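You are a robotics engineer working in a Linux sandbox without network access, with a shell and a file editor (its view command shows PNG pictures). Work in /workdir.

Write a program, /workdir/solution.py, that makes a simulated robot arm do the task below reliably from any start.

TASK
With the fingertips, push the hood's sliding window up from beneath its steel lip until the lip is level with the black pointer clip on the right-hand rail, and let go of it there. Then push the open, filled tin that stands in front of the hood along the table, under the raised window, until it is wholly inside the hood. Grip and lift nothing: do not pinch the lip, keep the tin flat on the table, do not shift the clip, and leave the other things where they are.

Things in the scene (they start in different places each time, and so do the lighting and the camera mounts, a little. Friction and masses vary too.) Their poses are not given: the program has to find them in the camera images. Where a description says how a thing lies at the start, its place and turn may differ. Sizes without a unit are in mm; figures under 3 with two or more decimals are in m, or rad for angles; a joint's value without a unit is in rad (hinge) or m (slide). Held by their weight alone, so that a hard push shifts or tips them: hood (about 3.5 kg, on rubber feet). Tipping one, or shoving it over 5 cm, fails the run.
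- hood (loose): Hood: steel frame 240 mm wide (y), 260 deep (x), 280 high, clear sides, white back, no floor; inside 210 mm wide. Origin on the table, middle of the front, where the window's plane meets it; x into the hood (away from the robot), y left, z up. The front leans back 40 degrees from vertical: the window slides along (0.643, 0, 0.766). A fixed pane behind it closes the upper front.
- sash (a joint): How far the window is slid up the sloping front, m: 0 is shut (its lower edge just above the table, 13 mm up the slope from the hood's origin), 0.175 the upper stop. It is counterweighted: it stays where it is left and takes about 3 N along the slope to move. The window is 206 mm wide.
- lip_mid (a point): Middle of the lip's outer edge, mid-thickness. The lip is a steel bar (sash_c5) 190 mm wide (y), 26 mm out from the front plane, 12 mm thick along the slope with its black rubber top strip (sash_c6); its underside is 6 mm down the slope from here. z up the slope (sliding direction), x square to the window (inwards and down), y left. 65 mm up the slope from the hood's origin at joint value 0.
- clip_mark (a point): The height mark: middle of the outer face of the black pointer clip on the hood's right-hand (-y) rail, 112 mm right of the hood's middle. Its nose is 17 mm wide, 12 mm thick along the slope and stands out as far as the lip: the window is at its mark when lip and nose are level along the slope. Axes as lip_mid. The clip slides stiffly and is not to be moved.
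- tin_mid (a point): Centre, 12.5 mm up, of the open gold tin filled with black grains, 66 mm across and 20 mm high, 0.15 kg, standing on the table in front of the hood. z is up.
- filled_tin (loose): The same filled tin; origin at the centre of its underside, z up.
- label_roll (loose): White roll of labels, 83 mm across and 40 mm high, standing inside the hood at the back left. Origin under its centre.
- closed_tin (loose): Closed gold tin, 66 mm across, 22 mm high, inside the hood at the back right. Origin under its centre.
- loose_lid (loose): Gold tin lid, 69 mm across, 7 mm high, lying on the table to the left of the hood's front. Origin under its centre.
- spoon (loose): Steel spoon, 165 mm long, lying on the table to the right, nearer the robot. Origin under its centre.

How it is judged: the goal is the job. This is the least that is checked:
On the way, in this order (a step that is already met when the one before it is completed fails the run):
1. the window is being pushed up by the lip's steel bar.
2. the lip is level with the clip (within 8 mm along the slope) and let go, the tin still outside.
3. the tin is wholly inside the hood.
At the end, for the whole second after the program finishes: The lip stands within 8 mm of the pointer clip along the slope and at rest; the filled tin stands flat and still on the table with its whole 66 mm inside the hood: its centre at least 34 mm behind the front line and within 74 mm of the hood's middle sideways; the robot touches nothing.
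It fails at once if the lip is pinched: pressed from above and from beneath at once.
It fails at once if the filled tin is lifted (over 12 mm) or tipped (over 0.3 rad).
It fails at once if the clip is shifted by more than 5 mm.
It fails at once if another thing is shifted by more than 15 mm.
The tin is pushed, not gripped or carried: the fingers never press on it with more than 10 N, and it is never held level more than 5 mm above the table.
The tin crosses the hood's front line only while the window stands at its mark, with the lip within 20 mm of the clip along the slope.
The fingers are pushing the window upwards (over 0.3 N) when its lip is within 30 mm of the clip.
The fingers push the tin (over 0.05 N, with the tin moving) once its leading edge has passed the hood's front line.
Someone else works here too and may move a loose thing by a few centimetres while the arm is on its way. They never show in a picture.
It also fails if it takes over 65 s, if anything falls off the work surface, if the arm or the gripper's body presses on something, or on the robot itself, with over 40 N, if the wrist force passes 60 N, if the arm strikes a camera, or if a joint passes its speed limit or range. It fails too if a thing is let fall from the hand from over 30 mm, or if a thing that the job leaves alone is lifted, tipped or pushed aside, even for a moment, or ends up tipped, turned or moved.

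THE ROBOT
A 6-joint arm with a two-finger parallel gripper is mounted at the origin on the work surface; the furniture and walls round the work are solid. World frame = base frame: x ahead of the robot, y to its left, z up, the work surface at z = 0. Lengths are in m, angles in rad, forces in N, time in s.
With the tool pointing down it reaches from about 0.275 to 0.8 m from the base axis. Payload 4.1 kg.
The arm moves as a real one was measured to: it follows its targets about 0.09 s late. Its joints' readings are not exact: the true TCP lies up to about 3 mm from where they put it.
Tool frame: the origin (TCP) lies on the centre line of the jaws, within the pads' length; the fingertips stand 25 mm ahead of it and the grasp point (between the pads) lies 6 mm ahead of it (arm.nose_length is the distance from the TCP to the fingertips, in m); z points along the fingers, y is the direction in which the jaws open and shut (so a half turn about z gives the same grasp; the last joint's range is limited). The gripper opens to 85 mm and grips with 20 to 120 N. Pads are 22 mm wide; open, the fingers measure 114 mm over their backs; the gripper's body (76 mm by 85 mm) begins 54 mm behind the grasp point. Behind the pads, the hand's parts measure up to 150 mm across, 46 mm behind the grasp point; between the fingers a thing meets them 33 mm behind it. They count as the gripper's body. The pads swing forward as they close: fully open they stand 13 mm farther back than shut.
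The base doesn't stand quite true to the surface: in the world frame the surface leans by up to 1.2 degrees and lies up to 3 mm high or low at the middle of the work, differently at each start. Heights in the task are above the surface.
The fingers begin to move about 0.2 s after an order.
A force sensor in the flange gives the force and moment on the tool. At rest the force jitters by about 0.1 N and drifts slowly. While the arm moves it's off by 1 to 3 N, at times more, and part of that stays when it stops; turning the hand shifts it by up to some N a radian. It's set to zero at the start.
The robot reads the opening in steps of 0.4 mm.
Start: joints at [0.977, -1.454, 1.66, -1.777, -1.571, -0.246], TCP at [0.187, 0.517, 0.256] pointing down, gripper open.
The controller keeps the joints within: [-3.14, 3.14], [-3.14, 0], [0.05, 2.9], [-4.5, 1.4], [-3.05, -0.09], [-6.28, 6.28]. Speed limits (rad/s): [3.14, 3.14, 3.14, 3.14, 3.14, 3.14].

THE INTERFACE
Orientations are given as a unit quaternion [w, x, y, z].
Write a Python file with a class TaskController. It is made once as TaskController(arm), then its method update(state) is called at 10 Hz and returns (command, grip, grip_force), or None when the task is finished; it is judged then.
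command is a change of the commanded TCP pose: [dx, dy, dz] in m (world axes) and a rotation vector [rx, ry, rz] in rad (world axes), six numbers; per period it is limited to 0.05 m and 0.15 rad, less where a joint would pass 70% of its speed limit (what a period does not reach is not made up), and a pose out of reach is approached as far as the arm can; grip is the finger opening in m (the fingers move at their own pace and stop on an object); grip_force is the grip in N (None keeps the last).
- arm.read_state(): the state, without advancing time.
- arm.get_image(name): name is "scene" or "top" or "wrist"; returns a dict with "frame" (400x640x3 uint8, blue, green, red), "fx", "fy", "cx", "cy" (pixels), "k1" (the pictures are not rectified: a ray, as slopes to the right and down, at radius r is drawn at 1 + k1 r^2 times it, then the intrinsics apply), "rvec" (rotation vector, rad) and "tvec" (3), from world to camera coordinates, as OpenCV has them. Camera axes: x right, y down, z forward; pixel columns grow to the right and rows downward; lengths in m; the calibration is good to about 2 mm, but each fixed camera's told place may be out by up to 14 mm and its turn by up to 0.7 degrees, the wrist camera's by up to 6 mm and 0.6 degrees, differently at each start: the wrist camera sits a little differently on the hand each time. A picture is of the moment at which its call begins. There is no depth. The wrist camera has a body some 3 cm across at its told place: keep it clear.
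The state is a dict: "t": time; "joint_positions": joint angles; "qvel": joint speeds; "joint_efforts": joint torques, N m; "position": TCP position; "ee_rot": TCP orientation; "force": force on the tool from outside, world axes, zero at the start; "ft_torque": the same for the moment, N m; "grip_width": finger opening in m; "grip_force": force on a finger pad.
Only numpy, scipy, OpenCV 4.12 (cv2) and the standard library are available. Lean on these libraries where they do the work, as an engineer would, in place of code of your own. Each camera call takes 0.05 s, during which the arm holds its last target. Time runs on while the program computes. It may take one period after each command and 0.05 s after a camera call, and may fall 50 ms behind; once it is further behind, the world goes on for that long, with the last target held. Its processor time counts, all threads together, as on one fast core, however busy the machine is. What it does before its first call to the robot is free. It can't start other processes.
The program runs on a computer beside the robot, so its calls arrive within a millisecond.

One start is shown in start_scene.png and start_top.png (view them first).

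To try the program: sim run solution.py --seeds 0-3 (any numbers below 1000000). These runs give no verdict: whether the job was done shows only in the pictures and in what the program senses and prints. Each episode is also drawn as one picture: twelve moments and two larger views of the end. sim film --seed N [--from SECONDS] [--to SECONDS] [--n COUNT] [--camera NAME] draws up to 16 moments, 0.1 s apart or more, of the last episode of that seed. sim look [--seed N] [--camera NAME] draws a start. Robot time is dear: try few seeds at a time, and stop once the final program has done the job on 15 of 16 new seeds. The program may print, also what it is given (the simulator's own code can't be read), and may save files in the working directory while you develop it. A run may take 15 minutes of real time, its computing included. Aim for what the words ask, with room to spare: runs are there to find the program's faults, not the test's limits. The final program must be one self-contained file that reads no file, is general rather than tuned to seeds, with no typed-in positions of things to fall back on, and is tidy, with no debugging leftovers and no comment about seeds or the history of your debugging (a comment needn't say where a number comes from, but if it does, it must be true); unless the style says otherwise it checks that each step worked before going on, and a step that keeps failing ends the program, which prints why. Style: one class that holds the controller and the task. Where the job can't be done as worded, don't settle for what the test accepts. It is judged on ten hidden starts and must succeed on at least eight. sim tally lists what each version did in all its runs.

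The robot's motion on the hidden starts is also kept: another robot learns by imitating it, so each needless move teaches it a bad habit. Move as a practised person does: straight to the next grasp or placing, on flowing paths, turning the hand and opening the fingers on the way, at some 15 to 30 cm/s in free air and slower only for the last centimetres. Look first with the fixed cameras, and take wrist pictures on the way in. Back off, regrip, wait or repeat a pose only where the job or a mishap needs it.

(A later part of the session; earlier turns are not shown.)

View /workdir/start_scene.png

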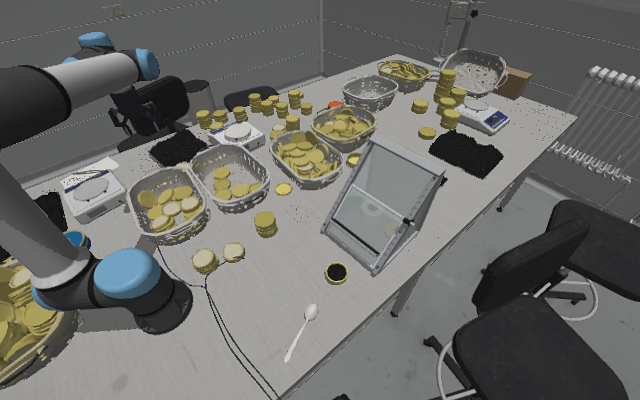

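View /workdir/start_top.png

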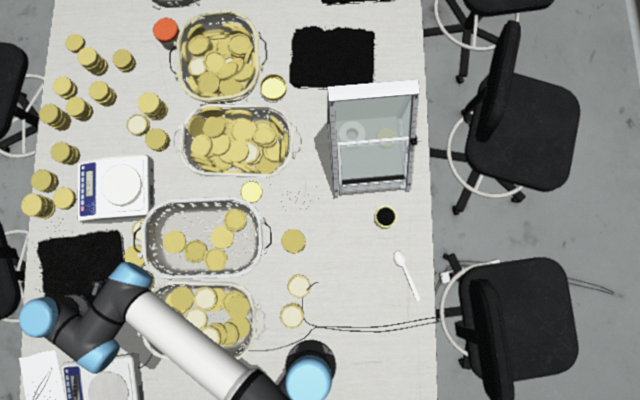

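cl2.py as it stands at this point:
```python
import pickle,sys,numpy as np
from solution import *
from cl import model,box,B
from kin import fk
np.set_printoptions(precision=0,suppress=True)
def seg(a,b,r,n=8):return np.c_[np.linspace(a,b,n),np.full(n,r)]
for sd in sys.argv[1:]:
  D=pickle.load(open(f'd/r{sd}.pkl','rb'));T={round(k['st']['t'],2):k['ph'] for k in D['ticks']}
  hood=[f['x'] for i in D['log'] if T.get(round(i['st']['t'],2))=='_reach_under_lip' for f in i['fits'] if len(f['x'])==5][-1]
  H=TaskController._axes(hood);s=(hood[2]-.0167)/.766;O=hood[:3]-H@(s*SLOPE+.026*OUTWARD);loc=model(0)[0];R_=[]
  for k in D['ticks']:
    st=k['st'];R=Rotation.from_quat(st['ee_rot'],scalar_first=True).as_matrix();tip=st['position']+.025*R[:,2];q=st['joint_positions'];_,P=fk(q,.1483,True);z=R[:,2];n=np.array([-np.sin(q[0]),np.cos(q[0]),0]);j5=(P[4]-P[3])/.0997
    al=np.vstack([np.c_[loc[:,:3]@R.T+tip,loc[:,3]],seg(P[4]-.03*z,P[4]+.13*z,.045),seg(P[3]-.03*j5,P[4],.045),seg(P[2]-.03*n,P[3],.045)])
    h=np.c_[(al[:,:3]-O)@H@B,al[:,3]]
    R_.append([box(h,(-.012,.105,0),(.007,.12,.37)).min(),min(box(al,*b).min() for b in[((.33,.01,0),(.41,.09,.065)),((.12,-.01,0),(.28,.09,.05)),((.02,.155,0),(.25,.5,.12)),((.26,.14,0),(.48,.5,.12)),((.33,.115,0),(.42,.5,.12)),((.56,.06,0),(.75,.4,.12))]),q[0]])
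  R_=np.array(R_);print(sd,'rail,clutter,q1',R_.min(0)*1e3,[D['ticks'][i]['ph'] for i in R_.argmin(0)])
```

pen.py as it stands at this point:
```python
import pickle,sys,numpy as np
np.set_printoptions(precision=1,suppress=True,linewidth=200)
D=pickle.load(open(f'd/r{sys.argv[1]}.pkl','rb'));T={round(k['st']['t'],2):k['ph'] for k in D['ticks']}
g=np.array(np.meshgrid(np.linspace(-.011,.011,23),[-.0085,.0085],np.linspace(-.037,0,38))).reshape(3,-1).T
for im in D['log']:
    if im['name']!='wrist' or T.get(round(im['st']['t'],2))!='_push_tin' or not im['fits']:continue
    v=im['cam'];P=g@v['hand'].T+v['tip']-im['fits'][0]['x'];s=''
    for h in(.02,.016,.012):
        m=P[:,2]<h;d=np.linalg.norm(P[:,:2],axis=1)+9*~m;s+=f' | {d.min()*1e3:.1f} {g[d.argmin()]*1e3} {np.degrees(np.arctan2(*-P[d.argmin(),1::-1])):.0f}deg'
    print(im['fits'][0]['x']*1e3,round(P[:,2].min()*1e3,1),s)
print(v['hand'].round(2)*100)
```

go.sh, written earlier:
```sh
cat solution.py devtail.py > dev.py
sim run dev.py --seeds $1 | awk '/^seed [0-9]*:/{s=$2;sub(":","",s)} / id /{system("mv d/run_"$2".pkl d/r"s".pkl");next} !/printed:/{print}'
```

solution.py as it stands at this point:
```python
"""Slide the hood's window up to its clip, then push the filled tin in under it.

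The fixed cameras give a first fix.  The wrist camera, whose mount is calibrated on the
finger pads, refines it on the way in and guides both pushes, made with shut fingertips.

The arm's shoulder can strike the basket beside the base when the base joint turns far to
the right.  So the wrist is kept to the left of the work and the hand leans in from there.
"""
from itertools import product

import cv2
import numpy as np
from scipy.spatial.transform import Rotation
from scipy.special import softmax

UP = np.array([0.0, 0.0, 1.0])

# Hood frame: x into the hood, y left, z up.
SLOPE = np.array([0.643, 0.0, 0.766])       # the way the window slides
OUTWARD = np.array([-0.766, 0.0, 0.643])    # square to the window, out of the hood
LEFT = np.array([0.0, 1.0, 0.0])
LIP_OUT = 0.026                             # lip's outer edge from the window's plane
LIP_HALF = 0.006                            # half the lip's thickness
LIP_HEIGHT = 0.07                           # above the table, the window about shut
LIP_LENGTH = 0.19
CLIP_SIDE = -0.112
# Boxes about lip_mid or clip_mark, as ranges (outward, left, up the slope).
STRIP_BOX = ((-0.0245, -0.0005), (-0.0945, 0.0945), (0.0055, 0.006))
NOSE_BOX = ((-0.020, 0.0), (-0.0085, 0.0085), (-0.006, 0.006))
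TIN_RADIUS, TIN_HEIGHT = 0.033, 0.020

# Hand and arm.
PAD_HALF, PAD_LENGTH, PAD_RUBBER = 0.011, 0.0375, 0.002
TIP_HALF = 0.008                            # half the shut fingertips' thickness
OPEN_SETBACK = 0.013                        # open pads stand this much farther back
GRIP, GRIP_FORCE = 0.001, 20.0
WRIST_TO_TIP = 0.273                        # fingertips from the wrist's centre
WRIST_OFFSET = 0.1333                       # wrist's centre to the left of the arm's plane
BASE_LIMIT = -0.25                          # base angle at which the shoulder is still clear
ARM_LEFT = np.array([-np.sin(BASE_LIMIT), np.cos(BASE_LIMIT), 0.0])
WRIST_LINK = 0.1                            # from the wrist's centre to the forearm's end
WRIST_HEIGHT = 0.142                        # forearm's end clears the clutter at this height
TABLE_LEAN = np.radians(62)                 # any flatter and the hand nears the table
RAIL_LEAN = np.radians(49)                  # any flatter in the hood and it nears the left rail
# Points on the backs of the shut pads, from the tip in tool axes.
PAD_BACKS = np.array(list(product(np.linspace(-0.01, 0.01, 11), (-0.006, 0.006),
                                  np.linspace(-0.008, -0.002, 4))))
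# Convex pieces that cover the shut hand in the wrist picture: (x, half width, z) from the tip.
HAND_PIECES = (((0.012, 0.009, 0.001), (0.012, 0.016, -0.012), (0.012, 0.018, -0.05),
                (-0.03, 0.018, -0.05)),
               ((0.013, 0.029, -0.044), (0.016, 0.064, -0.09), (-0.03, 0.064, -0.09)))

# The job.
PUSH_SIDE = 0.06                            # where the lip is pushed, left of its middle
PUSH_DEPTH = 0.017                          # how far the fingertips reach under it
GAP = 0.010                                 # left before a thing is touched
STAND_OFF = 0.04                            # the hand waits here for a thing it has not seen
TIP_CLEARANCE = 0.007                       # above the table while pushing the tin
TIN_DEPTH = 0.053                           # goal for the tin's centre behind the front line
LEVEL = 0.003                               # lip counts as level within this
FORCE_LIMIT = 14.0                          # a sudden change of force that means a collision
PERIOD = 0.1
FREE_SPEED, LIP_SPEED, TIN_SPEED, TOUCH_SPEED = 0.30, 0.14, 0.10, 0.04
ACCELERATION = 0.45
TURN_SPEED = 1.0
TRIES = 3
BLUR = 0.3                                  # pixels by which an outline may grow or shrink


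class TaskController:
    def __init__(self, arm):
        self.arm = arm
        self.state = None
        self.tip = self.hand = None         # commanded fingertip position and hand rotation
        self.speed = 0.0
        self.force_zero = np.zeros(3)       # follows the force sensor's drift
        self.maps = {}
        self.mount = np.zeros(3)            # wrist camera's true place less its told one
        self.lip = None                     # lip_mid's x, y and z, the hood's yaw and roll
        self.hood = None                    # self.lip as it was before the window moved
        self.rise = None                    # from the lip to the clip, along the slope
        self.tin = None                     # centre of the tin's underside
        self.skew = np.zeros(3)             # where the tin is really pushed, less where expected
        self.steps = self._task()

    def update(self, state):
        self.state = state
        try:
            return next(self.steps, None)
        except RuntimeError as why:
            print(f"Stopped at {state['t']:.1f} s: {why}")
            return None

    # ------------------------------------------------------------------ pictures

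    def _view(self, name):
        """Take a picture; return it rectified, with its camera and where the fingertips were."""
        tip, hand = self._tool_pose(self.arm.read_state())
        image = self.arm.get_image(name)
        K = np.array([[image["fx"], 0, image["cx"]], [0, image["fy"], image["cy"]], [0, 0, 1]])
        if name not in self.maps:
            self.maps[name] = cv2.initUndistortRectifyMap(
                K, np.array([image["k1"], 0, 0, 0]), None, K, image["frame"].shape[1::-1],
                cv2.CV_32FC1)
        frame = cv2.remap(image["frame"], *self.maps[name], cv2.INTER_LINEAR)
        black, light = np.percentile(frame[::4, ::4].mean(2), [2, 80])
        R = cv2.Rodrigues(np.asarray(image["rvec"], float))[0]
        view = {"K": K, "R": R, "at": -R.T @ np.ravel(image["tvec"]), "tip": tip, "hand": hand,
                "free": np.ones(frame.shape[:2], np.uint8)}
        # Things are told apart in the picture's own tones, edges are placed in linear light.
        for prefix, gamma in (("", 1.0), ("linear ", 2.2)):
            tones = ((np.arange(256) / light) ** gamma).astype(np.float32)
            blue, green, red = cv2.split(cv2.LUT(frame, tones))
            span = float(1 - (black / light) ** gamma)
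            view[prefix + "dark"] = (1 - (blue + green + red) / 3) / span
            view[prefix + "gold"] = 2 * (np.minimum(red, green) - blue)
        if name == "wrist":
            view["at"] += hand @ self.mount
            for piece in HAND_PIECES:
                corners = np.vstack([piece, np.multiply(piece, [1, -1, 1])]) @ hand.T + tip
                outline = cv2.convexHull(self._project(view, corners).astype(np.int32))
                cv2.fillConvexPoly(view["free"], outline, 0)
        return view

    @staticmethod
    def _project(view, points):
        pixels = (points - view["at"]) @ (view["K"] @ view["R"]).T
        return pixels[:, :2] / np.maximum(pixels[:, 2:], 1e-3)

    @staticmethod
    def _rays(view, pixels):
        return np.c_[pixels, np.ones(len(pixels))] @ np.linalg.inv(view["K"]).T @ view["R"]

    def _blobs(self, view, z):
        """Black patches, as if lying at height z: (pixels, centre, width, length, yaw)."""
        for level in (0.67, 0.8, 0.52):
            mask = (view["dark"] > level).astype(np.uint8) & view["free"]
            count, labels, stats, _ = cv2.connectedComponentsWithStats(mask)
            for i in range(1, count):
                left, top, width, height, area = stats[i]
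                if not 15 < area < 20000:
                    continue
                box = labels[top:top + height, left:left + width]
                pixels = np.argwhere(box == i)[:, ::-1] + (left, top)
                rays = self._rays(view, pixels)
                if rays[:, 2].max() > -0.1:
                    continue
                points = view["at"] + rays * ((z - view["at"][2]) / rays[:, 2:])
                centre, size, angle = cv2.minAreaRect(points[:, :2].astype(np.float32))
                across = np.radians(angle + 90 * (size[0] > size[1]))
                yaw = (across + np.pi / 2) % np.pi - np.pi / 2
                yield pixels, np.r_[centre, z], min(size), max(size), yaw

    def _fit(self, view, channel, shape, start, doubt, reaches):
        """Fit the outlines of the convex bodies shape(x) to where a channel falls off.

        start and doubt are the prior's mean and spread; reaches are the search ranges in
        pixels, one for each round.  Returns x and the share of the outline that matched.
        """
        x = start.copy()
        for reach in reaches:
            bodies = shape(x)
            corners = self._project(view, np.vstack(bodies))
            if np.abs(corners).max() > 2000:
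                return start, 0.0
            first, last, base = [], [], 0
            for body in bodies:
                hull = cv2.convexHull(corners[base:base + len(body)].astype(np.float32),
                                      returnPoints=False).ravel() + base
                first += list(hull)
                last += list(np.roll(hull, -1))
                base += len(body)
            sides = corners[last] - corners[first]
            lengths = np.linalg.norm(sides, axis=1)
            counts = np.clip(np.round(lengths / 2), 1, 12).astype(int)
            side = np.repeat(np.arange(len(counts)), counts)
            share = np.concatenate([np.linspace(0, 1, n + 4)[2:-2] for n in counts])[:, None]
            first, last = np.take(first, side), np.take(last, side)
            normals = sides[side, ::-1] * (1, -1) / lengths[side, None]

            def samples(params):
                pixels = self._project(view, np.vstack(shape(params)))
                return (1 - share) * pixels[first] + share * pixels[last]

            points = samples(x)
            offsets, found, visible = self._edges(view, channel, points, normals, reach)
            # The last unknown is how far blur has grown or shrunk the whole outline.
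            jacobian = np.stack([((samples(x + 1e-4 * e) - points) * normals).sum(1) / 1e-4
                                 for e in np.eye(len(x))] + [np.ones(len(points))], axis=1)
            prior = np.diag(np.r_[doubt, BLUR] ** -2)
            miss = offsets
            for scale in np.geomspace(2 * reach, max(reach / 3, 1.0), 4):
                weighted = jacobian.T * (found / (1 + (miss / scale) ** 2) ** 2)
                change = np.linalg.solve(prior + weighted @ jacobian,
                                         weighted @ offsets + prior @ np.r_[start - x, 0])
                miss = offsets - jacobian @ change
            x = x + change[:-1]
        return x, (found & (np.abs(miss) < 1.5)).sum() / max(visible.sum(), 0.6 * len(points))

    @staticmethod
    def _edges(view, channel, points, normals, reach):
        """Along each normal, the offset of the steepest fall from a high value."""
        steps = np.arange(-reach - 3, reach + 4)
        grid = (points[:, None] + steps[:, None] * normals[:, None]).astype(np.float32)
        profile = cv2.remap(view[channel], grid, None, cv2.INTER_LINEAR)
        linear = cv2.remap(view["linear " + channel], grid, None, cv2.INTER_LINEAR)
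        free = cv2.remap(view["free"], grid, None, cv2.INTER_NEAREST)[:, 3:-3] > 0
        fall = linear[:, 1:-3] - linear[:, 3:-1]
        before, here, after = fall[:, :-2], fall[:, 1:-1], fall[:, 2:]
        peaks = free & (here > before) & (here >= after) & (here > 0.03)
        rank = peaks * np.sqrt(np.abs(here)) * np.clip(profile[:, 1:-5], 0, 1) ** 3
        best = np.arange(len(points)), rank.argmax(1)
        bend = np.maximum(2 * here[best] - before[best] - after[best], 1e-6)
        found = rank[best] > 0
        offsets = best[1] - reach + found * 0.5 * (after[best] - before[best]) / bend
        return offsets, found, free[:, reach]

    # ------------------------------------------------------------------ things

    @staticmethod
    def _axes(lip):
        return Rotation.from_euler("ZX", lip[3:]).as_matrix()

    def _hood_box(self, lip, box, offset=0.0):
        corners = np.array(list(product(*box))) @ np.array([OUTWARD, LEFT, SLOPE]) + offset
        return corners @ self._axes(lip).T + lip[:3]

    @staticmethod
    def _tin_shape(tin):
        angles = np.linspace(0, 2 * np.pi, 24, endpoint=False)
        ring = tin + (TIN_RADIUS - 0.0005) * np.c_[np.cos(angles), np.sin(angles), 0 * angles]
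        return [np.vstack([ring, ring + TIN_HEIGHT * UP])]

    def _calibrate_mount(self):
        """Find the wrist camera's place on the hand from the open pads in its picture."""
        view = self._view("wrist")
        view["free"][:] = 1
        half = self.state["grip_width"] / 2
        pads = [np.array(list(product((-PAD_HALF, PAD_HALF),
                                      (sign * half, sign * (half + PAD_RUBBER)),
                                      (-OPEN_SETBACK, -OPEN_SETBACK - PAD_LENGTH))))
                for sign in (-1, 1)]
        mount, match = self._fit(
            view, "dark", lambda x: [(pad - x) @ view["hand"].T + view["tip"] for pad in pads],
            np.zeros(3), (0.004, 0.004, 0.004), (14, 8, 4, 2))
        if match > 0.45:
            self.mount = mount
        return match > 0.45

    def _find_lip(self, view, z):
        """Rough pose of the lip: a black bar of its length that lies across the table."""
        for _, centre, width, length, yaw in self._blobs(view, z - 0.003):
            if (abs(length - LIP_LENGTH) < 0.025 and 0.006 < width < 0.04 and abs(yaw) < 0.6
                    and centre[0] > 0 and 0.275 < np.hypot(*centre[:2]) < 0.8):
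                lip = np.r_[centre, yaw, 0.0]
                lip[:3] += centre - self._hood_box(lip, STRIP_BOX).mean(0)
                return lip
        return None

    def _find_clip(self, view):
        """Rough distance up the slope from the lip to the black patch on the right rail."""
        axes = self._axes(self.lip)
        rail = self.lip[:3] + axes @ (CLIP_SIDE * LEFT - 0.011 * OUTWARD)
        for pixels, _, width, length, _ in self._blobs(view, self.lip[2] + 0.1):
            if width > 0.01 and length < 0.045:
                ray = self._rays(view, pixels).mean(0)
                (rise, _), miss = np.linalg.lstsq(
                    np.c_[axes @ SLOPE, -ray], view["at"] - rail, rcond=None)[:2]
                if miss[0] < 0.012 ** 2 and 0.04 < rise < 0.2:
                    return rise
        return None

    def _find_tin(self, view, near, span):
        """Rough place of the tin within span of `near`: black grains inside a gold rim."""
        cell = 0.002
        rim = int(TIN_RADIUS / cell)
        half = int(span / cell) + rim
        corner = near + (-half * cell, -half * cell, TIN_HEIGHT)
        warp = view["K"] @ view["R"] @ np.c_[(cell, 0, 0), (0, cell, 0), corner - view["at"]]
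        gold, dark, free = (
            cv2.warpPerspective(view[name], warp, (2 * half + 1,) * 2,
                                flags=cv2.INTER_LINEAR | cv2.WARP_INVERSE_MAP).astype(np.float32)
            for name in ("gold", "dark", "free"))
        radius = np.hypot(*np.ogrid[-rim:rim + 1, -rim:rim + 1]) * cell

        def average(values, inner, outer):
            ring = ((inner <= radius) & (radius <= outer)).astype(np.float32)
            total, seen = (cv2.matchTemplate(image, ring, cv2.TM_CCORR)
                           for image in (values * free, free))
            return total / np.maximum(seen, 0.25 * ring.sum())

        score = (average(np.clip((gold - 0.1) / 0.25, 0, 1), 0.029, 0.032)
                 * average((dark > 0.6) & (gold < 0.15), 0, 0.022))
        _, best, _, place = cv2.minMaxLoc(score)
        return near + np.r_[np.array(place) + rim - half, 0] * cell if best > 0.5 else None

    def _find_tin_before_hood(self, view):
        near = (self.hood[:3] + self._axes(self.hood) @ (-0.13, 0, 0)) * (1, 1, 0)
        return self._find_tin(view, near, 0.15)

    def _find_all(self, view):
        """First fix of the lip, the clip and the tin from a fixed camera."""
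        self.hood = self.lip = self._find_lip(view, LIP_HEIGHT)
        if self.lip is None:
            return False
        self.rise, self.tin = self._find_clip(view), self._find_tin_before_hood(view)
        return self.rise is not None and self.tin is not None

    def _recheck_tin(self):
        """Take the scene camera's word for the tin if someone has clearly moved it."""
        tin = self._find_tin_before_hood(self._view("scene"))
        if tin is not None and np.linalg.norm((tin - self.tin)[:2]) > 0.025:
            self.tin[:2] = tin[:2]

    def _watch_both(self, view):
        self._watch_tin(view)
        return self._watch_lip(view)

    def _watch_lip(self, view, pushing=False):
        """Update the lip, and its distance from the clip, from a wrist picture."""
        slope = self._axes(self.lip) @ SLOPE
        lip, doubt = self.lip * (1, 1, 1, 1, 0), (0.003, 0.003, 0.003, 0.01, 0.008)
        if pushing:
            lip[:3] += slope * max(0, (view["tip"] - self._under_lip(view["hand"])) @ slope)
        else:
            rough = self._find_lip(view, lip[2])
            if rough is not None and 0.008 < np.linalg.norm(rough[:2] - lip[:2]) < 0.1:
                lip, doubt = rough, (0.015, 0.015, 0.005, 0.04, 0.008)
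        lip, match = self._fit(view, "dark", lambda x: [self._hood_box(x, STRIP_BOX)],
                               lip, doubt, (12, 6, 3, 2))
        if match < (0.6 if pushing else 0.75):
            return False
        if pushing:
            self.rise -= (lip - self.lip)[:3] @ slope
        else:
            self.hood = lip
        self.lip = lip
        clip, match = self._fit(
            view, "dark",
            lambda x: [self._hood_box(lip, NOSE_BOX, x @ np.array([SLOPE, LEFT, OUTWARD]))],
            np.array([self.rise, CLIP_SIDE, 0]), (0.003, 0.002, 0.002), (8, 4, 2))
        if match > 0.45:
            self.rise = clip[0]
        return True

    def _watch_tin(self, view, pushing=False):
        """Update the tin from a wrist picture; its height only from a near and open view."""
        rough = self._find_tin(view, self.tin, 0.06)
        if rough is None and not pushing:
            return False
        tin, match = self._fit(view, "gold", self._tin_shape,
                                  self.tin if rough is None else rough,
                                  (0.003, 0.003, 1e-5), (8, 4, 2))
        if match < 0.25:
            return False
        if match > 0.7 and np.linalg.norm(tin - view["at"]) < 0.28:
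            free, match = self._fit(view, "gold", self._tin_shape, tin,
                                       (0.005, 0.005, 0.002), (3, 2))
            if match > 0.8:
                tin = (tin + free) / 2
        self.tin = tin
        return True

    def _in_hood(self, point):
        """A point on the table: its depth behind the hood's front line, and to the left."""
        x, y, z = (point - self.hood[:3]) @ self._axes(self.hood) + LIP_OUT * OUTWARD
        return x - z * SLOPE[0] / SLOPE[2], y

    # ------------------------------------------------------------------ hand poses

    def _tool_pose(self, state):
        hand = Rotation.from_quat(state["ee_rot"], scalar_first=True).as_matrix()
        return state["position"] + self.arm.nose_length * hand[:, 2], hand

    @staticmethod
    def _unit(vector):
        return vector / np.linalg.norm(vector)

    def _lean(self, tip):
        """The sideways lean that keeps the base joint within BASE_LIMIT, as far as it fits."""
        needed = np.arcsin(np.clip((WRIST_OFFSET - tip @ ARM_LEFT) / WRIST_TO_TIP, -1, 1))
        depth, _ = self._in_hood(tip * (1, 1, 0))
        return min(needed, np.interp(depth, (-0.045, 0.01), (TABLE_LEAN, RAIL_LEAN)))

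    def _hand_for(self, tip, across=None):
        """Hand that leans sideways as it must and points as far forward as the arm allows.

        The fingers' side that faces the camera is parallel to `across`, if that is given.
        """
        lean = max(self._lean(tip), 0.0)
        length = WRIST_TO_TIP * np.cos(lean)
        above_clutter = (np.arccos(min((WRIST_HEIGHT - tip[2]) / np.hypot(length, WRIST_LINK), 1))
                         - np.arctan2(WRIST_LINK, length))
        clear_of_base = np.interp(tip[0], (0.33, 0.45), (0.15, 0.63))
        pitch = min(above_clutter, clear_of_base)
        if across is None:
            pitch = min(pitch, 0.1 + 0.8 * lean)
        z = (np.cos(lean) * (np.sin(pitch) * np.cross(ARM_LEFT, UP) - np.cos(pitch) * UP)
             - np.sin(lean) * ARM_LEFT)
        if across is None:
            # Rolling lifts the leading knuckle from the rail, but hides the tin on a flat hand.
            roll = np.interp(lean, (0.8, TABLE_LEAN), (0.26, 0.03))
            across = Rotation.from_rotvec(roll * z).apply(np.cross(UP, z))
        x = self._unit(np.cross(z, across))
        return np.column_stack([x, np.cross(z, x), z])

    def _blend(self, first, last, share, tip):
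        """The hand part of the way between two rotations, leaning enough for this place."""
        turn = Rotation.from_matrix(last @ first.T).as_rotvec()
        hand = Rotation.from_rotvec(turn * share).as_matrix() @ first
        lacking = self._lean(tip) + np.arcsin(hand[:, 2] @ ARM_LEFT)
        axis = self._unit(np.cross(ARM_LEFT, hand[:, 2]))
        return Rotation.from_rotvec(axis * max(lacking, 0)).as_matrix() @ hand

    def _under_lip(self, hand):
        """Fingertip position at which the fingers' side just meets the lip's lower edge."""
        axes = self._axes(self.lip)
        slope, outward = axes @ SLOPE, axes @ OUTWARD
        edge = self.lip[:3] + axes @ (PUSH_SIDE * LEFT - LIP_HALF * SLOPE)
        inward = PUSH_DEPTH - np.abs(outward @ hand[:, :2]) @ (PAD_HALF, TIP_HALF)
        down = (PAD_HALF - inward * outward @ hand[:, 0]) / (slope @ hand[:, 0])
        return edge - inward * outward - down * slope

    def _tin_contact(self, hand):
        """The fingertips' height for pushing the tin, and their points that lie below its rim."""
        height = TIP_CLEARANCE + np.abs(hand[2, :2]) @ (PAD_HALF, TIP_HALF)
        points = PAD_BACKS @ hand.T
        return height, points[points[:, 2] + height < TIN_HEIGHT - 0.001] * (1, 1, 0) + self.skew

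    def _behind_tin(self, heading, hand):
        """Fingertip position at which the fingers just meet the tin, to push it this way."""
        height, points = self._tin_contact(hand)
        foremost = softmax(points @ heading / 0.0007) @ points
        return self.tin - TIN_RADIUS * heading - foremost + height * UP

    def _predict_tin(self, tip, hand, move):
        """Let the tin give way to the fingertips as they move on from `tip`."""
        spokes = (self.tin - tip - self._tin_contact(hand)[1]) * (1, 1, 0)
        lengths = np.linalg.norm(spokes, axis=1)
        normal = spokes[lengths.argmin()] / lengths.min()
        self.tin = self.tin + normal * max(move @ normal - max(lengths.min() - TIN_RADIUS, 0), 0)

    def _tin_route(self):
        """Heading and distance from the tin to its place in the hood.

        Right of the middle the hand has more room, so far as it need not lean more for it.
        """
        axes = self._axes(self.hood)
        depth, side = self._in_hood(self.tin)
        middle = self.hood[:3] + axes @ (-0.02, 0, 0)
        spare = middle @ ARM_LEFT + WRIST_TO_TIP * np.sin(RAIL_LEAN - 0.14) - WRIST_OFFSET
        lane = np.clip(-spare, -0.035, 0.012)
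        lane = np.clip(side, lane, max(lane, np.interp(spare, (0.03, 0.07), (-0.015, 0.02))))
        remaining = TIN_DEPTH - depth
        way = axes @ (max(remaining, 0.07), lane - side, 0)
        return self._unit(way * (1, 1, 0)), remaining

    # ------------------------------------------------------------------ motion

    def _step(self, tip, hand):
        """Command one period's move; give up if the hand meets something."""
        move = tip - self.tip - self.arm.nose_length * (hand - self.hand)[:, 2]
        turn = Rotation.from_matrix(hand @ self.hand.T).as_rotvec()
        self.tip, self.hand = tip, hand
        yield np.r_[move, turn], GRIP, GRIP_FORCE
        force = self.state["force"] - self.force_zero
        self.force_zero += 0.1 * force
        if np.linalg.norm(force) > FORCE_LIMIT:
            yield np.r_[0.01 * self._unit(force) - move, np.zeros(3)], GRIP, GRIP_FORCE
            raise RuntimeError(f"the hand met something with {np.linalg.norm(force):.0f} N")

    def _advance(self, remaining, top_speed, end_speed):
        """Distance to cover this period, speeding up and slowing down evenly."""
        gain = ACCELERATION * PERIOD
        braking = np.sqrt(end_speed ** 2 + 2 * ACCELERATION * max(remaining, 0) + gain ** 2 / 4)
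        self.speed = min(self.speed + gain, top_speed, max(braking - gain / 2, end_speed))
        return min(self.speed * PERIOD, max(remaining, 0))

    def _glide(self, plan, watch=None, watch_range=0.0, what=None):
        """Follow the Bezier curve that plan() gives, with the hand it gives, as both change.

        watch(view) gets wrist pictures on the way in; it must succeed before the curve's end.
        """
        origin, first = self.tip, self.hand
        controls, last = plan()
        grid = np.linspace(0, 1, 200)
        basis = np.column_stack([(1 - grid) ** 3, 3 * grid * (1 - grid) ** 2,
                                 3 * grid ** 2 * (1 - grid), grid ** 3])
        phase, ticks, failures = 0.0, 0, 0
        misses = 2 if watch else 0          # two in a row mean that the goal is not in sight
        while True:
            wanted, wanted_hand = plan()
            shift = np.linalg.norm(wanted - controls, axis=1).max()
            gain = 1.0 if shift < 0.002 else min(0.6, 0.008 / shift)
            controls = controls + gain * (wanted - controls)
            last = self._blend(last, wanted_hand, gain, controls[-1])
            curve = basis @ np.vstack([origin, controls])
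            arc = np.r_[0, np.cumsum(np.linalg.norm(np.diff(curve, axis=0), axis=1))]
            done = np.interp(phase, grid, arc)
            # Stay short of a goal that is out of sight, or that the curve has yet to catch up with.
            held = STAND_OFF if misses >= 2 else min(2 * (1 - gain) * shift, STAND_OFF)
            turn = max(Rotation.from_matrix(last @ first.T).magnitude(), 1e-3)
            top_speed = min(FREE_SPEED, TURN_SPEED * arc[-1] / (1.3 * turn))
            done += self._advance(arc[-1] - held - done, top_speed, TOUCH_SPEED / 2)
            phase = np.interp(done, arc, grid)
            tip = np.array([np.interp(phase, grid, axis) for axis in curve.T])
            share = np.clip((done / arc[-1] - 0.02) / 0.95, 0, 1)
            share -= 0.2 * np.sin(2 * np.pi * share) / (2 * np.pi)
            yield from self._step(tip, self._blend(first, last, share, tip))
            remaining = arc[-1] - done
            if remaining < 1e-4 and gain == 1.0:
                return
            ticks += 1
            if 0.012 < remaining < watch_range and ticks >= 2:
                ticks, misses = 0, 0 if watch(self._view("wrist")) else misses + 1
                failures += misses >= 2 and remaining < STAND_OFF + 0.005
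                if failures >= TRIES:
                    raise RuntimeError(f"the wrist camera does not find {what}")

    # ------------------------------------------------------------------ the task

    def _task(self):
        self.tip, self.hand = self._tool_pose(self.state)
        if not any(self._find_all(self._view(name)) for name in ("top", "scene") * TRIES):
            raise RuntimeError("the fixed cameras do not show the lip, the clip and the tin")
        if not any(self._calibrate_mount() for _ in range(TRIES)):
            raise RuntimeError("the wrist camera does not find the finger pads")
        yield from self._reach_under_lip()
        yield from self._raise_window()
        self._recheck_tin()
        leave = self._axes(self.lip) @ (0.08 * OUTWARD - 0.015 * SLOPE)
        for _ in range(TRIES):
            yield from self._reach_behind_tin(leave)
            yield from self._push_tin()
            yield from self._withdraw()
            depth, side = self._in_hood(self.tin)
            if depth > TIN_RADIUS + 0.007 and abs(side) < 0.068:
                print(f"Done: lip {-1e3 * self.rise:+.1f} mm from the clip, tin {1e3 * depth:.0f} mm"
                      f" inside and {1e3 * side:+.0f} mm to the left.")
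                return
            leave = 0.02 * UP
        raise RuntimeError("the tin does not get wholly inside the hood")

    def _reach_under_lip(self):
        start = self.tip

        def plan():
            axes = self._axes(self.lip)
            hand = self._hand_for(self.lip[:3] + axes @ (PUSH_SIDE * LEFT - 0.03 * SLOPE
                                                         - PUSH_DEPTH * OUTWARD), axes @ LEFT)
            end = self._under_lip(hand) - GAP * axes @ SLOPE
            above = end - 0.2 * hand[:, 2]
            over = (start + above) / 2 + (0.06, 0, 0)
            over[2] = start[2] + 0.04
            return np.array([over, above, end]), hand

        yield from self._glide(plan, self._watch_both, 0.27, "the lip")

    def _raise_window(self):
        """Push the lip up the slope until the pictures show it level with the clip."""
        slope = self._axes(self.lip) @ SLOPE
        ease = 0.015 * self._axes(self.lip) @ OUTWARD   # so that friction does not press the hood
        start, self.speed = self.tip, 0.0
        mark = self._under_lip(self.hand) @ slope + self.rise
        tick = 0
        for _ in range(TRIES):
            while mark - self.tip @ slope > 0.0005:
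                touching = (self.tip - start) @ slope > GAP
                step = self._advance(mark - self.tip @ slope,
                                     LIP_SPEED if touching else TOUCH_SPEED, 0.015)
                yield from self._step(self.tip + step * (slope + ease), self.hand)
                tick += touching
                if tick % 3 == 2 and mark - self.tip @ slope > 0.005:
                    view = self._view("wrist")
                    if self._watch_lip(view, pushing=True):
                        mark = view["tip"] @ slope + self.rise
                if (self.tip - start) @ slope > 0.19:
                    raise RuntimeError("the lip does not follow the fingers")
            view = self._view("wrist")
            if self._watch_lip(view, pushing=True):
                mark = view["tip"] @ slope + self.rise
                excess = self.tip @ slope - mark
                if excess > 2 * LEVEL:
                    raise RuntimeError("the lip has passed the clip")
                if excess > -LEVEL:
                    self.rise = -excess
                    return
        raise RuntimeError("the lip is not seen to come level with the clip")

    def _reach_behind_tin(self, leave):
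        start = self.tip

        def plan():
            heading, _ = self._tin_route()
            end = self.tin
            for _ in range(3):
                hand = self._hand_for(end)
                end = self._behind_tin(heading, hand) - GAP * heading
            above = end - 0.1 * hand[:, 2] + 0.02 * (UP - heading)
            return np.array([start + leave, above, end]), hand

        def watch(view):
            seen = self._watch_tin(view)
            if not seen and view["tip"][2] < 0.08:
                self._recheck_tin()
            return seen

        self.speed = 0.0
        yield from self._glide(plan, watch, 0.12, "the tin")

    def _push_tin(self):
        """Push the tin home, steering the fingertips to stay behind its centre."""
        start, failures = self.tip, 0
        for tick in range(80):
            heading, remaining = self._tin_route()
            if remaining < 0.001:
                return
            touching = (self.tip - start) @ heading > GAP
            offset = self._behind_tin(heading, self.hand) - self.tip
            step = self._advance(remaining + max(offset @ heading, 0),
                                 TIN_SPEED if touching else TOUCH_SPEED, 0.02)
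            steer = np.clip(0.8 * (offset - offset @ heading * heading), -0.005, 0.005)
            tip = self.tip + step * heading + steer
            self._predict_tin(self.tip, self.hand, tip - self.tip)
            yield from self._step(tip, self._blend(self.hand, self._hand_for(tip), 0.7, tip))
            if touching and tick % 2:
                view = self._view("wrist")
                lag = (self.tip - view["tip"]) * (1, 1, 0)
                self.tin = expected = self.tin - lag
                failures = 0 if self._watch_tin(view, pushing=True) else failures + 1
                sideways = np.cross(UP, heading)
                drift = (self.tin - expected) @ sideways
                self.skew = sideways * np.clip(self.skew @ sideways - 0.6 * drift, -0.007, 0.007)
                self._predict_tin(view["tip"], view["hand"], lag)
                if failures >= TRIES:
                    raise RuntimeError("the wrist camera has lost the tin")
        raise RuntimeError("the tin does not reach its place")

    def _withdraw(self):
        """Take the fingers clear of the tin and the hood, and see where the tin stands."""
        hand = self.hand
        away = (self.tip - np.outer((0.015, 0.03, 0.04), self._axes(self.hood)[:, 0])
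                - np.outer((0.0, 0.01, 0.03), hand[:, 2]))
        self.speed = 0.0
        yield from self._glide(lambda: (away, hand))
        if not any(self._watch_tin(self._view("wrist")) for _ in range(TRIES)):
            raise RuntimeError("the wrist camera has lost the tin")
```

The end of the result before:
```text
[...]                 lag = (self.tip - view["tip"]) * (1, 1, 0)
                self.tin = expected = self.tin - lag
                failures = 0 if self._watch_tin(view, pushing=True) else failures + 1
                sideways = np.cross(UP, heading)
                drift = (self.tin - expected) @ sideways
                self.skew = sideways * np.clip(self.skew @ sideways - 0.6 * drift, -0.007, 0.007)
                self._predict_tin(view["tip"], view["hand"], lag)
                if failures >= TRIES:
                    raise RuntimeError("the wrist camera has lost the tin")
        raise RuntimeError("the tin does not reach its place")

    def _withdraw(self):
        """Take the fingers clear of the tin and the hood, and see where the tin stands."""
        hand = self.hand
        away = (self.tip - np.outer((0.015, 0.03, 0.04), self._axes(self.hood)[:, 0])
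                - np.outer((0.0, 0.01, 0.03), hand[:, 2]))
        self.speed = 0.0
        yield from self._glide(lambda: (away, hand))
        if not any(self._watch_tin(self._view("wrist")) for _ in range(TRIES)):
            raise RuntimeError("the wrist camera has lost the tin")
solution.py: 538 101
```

```bash
cd /workdir; python3 - <<'E'
s=open('solution.py').read()
a='''                print(f"Done: lip {-1e3 * self.rise:+.1f} mm from the clip, tin {1e3 * depth:.0f} mm"
                      f" inside and {1e3 * side:+.0f} mm to the left.")
'''
assert a in s
s=s.replace(a,'''                print(f"Done: lip {-1e3 * self.rise:+.1f} mm from the clip, tin's centre"
                      f" {1e3 * depth:.0f} mm inside and {1e3 * side:+.0f} mm to the left.")
''')
open('solution.py','w').write(s)
E
bash go.sh 2; bash go.sh 8; python3 cl2.py 2 8; for k in 2 8 15 19 13; do echo $k; python3 pen.py $k | cut -d'|' -f1,2 | head -n -3; done; python3 - <<'E'
import pickle,numpy as np
for sd in (2,8,15,13):
    T=pickle.load(open(f'/workdir/d/r{sd}.pkl','rb'))['ticks']
    for ph in('_raise_window','_reach_behind_tin','_push_tin'):print(sd,ph,np.round([k['st']['grip_force'] for k in T if k['ph']==ph],1).tolist())
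E
```

```text
seed 2: ran (11.8 s)
  peaks (forces smoothed over 0.04 s; joint_speed as a share of its limit): {'wrist_N': 4.81, 'joint_speed': 0.42}
    Done: lip +0.5 mm from the clip, tin's centre 52 mm inside and -7 mm to the left.
seed 2 drawn, picture: /workdir/pics/film_74_2.png
1 run
seed 8: ran (11.45 s)
  peaks (forces smoothed over 0.04 s; joint_speed as a share of its limit): {'wrist_N': 4.39, 'joint_speed': 0.4}
    Done: lip -0.8 mm from the clip, tin's centre 51 mm inside and -0 mm to the left.
seed 8 drawn, picture: /workdir/pics/film_75_8.png
1 run
2 rail,clutter,q1 [   4.   15. -297.] ['_withdraw', '_push_tin', '_push_tin']
8 rail,clutter,q1 [   8.   18. -299.] ['_withdraw', '', '_push_tin']
2
[ 394.6 -195.3    0. ] 6.9  | 31.0 [-11.   -8.5 -25. ] -14deg 
[ 412.6 -191.6    0. ] 7.0  | 31.2 [-11.   -8.5 -25. ] -14deg 
[ 431.8 -187.8    0. ] 6.9  | 31.6 [-11.   -8.5 -23. ] -12deg 
[ 448.6 -184.6    0. ] 6.9  | 29.8 [-11.   -8.5 -19. ] -7deg 
[ 466.6 -182.7    0. ] 6.8  | 29.0 [-11.   -8.5 -15. ] -4deg 
[ 486.5 -182.7    0. ] 6.8  | 29.0 [-11.   -8.5 -11. ] 0deg 
[ 507.9 -183.2    0. ] 6.9  | 29.0 [-11.   -8.5 -11. ] 2deg 
8
[ 399.7 -197.6    0. ] 6.9  | 35.6 [-11.   -8.5 -25. ] -14deg 
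[ 418.1 -196.4    0. ] 6.9  | 35.8 [-11.   -8.5 -24. ] -13deg 
[ 438.8 -196.1    0. ] 6.9  | 35.5 [-11.   -8.5 -25. ] -14deg 
[ 460.1 -195.8    0. ] 6.9  | 34.6 [-11.   -8.5 -26. ] -11deg 
[ 481.4 -193.9    0. ] 6.9  | 33.0 [-11.   -8.5 -24. ] -1deg 
[ 498.7 -189.1    0. ] 6.6  | 31.1 [-11.   -8.5 -21. ] 11deg 
[ 513.4 -181.3    0. ] 6.7  | 29.7 [-11.   -8.5 -18. ] 21deg 
15
[ 396.9 -168.1    0.1] 6.9  | 28.0 [-11.   -8.5  -2. ] -3deg 
[ 413.7 -169.9    0.1] 6.9  | 26.8 [-11.   -8.5   0. ] -2deg 
[ 432.9 -172.7    0.1] 6.8  | 26.5 [-11.   -8.5   0. ] -3deg 
[ 452.8 -176.2    0.1] 6.8  | 26.6 [-11.   -8.5   0. ] -1deg 
[ 472.9 -179.6    0.1] 6.8  | 26.7 [-11.   -8.5   0. ] 3deg 
[ 492.9 -181.9    0.1] 6.9  | 26.9 [-11.   -8.5  -2. ] 4deg 
[ 512.7 -183.4    0.1] 6.9  | 26.9 [-11.   -8.5  -2. ] 6deg 
19
[ 451.4 -172.1    1. ] 6.8  | 28.2 [-11.   -8.5   0. ] -5deg 
[ 469.8 -173.5    1. ] 6.9  | 28.4 [-11.   -8.5   0. ] -7deg 
[ 489.7 -175.2    1. ] 6.9  | 28.5 [-11.   -8.5   0. ] -10deg 
[ 509.5 -177.3    1. ] 7.0  | 28.8 [-9.  -8.5  0. ] -10deg 
[ 529.3 -179.9    1. ] 7.0  | 28.9 [-6.  -8.5  0. ] -10deg 
[ 549.1 -183.1    1. ] 7.0  | 29.1 [-3.  -8.5  0. ] -8deg 
[ 568.3 -186.5    1. ] 7.0  | 29.1 [ 0.  -8.5  0. ] -6deg 
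13
[ 481.7 -139.5    1.2] 6.8  | 28.4 [-11.   -8.5   0. ] 2deg 
[ 499.6 -137.9    1.2] 6.8  | 28.4 [-11.   -8.5   0. ] 2deg 
[ 519.4 -135.5    1.2] 6.9  | 28.5 [-8.  -8.5  0. ] 3deg 
[ 539.4 -133.2    1.2] 7.1  | 28.6 [-4.  -8.5  0. ] 5deg 
[ 559.6 -131.6    0.7] 7.2  | 28.6 [ 1.  -8.5  0. ] 6deg 
[ 579.9 -130.4    0.3] 7.2  | 28.0 [ 5.  -8.5  0. ] 5deg 
[ 599.5 -130.6   -0.1] 7.4  | 27.6 [ 6.  -8.5  0. ] 0deg 
2 _raise_window [0.0, 0.0, 0.0, 0.0, 1.4, 1.5, 1.4, 1.4, 1.4, 1.4, 1.4, 1.4, 1.4, 1.2]
2 _reach_behind_tin [1.1, 0.0, 0.0, 0.0, 0.0, 0.0, 0.0, 0.0, 0.0, 0.0, 0.0, 0.0, 0.0, 0.0, 0.0, 0.0, 0.0, 0.0, 0.0, 0.0, 0.0, 0.0, 0.0, 0.0]
2 _push_tin [0.0, 0.0, 0.0, 0.2, 0.3, 0.5, 0.4, 0.3, 0.2, 0.3, 0.2, 0.2, 0.2, 0.2, 0.2, 0.2, 0.2]
8 _raise_window [0.0, 0.0, 0.0, 0.0, 1.3, 1.3, 1.3, 1.3, 1.4, 1.4, 1.3, 1.2]
8 _reach_behind_tin [1.1, 0.0, 0.0, 0.0, 0.0, 0.0, 0.0, 0.0, 0.0, 0.0, 0.0, 0.0, 0.0, 0.0, 0.0, 0.0, 0.0, 0.0, 0.0, 0.0, 0.0, 0.0, 0.0]
8 _push_tin [0.0, 0.0, 0.3, 0.2, 0.3, 0.3, 0.2, 0.2, 0.1, 0.2, 0.1, 0.2, 0.1, 0.1, 0.1, 0.1, 0.1]
15 _raise_window [0.0, 0.0, 0.0, 0.0, 1.3, 1.6, 1.5, 1.4, 1.4, 1.5, 1.4, 1.3]
15 _reach_behind_tin [1.1, 0.0, 0.0, 0.0, 0.0, 0.0, 0.0, 0.0, 0.0, 0.0, 0.0, 0.0, 0.0, 0.0, 0.0, 0.0, 0.0, 0.0, 0.0, 0.0, 0.0]
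15 _push_tin [0.0, 0.0, 0.0, 0.0, 0.0, 0.2, 0.1, 0.2, 0.2, 0.2, 0.1, 0.2, 0.2, 0.2, 0.2, 0.2, 0.2, 0.2]
13 _raise_window [0.0, 0.0, 0.0, 0.0, 1.5, 1.4, 1.4, 1.5, 1.5, 1.5, 1.5, 1.5, 1.5, 1.5, 1.3]
13 _reach_behind_tin [1.2, 0.0, 0.0, 0.0, 0.0, 0.0, 0.0, 0.0, 0.0, 0.0, 0.0, 0.0, 0.0, 0.0, 0.0, 0.0, 0.0, 0.0, 0.0, 0.0, 0.0]
13 _push_tin [0.0, 0.0, 0.0, 0.0, 0.1, 0.1, 0.1, 0.2, 0.1, 0.2, 0.1, 0.2, 0.2, 0.2, 0.3, 0.6, 0.7]
```

```bash
cd /workdir; cat > jump.py <<'E'

_Dev = TaskController
class TaskController(_Dev):
    done = ()
    def update(s, st):
        if st['t'] > T1 and 'h' not in s.done:
            s.done += ('h',); s.hood = s.lip = s.lip + (*DH, 0, 0.03, 0)
        if s.ticks and s.ticks[-1]['ph'] == '_reach_behind_tin' and s.tip[2] < Z2 and 't' not in s.done:
            s.done += ('t',); s.tin = s.tin + (*DT, 0)
        return super().update(st)
E
j(){ (cat solution.py devtail.py; echo "$1"; cat jump.py) > dev.py; sim run dev.py --seeds $2 | awk '/^seed [0-9]*:/{s=$2;sub(":","",s)} / id /{system("mv d/run_"$2".pkl d/r"s".pkl");next} !/printed:|drawn/{print}'; }
j "T1,DH,Z2,DT=1.0,(-.025,.025),.2,(.025,.022)" 20-21; j "T1,DH,Z2,DT=2.65,(.03,-.018),.1,(.02,-.028)" 22-23; python3 sm.py 20 21 22 23; python3 cl2.py 20 21 22 23
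```

```text
seed 20: ran (11.6 s)
  peaks (forces smoothed over 0.04 s; joint_speed as a share of its limit): {'wrist_N': 5.18, 'joint_speed': 0.39}
    Done: lip +0.0 mm from the clip, tin's centre 54 mm inside and +20 mm to the left.
seed 21: ran (11.35 s)
  peaks (forces smoothed over 0.04 s; joint_speed as a share of its limit): {'wrist_N': 4.72, 'joint_speed': 0.32}
    Done: lip -0.4 mm from the clip, tin's centre 54 mm inside and -57 mm to the left.
2 run
seed 22: ran (11.25 s)
  peaks (forces smoothed over 0.04 s; joint_speed as a share of its limit): {'wrist_N': 4.74, 'joint_speed': 0.37}
    Done: lip -0.4 mm from the clip, tin's centre 52 mm inside and +25 mm to the left.
seed 23: ran (11.5 s)
  peaks (forces smoothed over 0.04 s; joint_speed as a share of its limit): {'wrist_N': 4.33, 'joint_speed': 0.37}
    Done: lip -0.5 mm from the clip, tin's centre 61 mm inside and -27 mm to the left.
2 run
20 hood [ 516. -180.   75.  -31.] moved [ 3. -3.  1.] q1 -0.251 dF 4.2 clip [(115, 0.9), (75, 0.8), (33, 0.9), (3, 0.6)] dt 0.20
    top: hood diff [  3. -20.  -5.  20.] tin [-75.  22.]
    tin u[-71 16  0] u[-71 16  0] u[-70 16  0] u[-69 16  0] b[-69 17  0] b[-69 17  0] b[-70 17  1] b[-71 17  2] P[-68 17  2] P[-50 15  2] P[-31 13  2] P[-11 12  2] P[9 12 2] P[29 13 2] P[48 16 2] [53 20 3]
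21 hood [ 588. -122.   82. -114.] moved [-1.  2.  4.] q1 -0.251 dF 4.0 clip [(119, 0.0), (81, 0.4), (39, 0.5), (5, 0.4)] dt 0.20
    top: hood diff [ 20.   9. -11. -13.] tin [-93. -41.]
    tin u[-78 -45  0] u[-79 -44  0] u[-79 -44  0] u[-79 -44  0] b[-79 -44  0] b[-79 -42  0] b[-81 -41  1] P[-75 -41  2] P[-58 -41  2] P[-38 -44  2] P[-18 -48  2] P[4 -52  2] P[26 -55  2] W[47 -56  2] [52 -56  2]
22 hood [ 536. -114.   68.  -14.] moved [-1. -1.  2.] q1 -0.251 dF 4.0 clip [(122, 0.0), (84, 0.5), (42, 0.6), (5, 0.3)] dt 0.20
    top: hood diff [ -1.  -8.   3. -17.] tin [-69.  23.]
    tin u[-69 22  0] u[-68 21  0] u[-68 21  0] b[-70 21  0] b[-71 21  0] b[-72 22  1] P[-70 22  1] P[-51 21  1] P[-31 21  0] P[-10 22  0] P[10 24 0] P[31 25 1] W[49 25 1] [52 25 1]
23 hood [ 520. -210.   84. -120.] moved [1. 8. 7.] q1 -0.368 dF 3.4 clip [(114, 0.7), (74, 0.8), (32, 0.9), (3, 0.7)] dt 0.25
    top: hood diff [  3. -15. -14.  -7.] tin [-97. -27.]
    tin u[-86 -39  0] u[-86 -38  0] u[-86 -37  0] b[-82 -34  0] b[-82 -34  0] P[-66 -33  0] P[-47 -33  0] P[-23 -33  0] P[4 -33  0] P[30 -32  0] W[56 -30  0] [64 -28  0]
20 rail,clutter,q1 [   8.   15. -251.] ['_withdraw', '_push_tin', '_push_tin']
21 rail,clutter,q1 [  36.   15. -251.] ['_reach_under_lip', '_push_tin', '_raise_window']
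22 rail,clutter,q1 [  19.   15. -251.] ['_withdraw', '_push_tin', '_withdraw']
23 rail,clutter,q1 [  24.    2. -368.] ['_raise_window', '_withdraw', '_push_tin']
```

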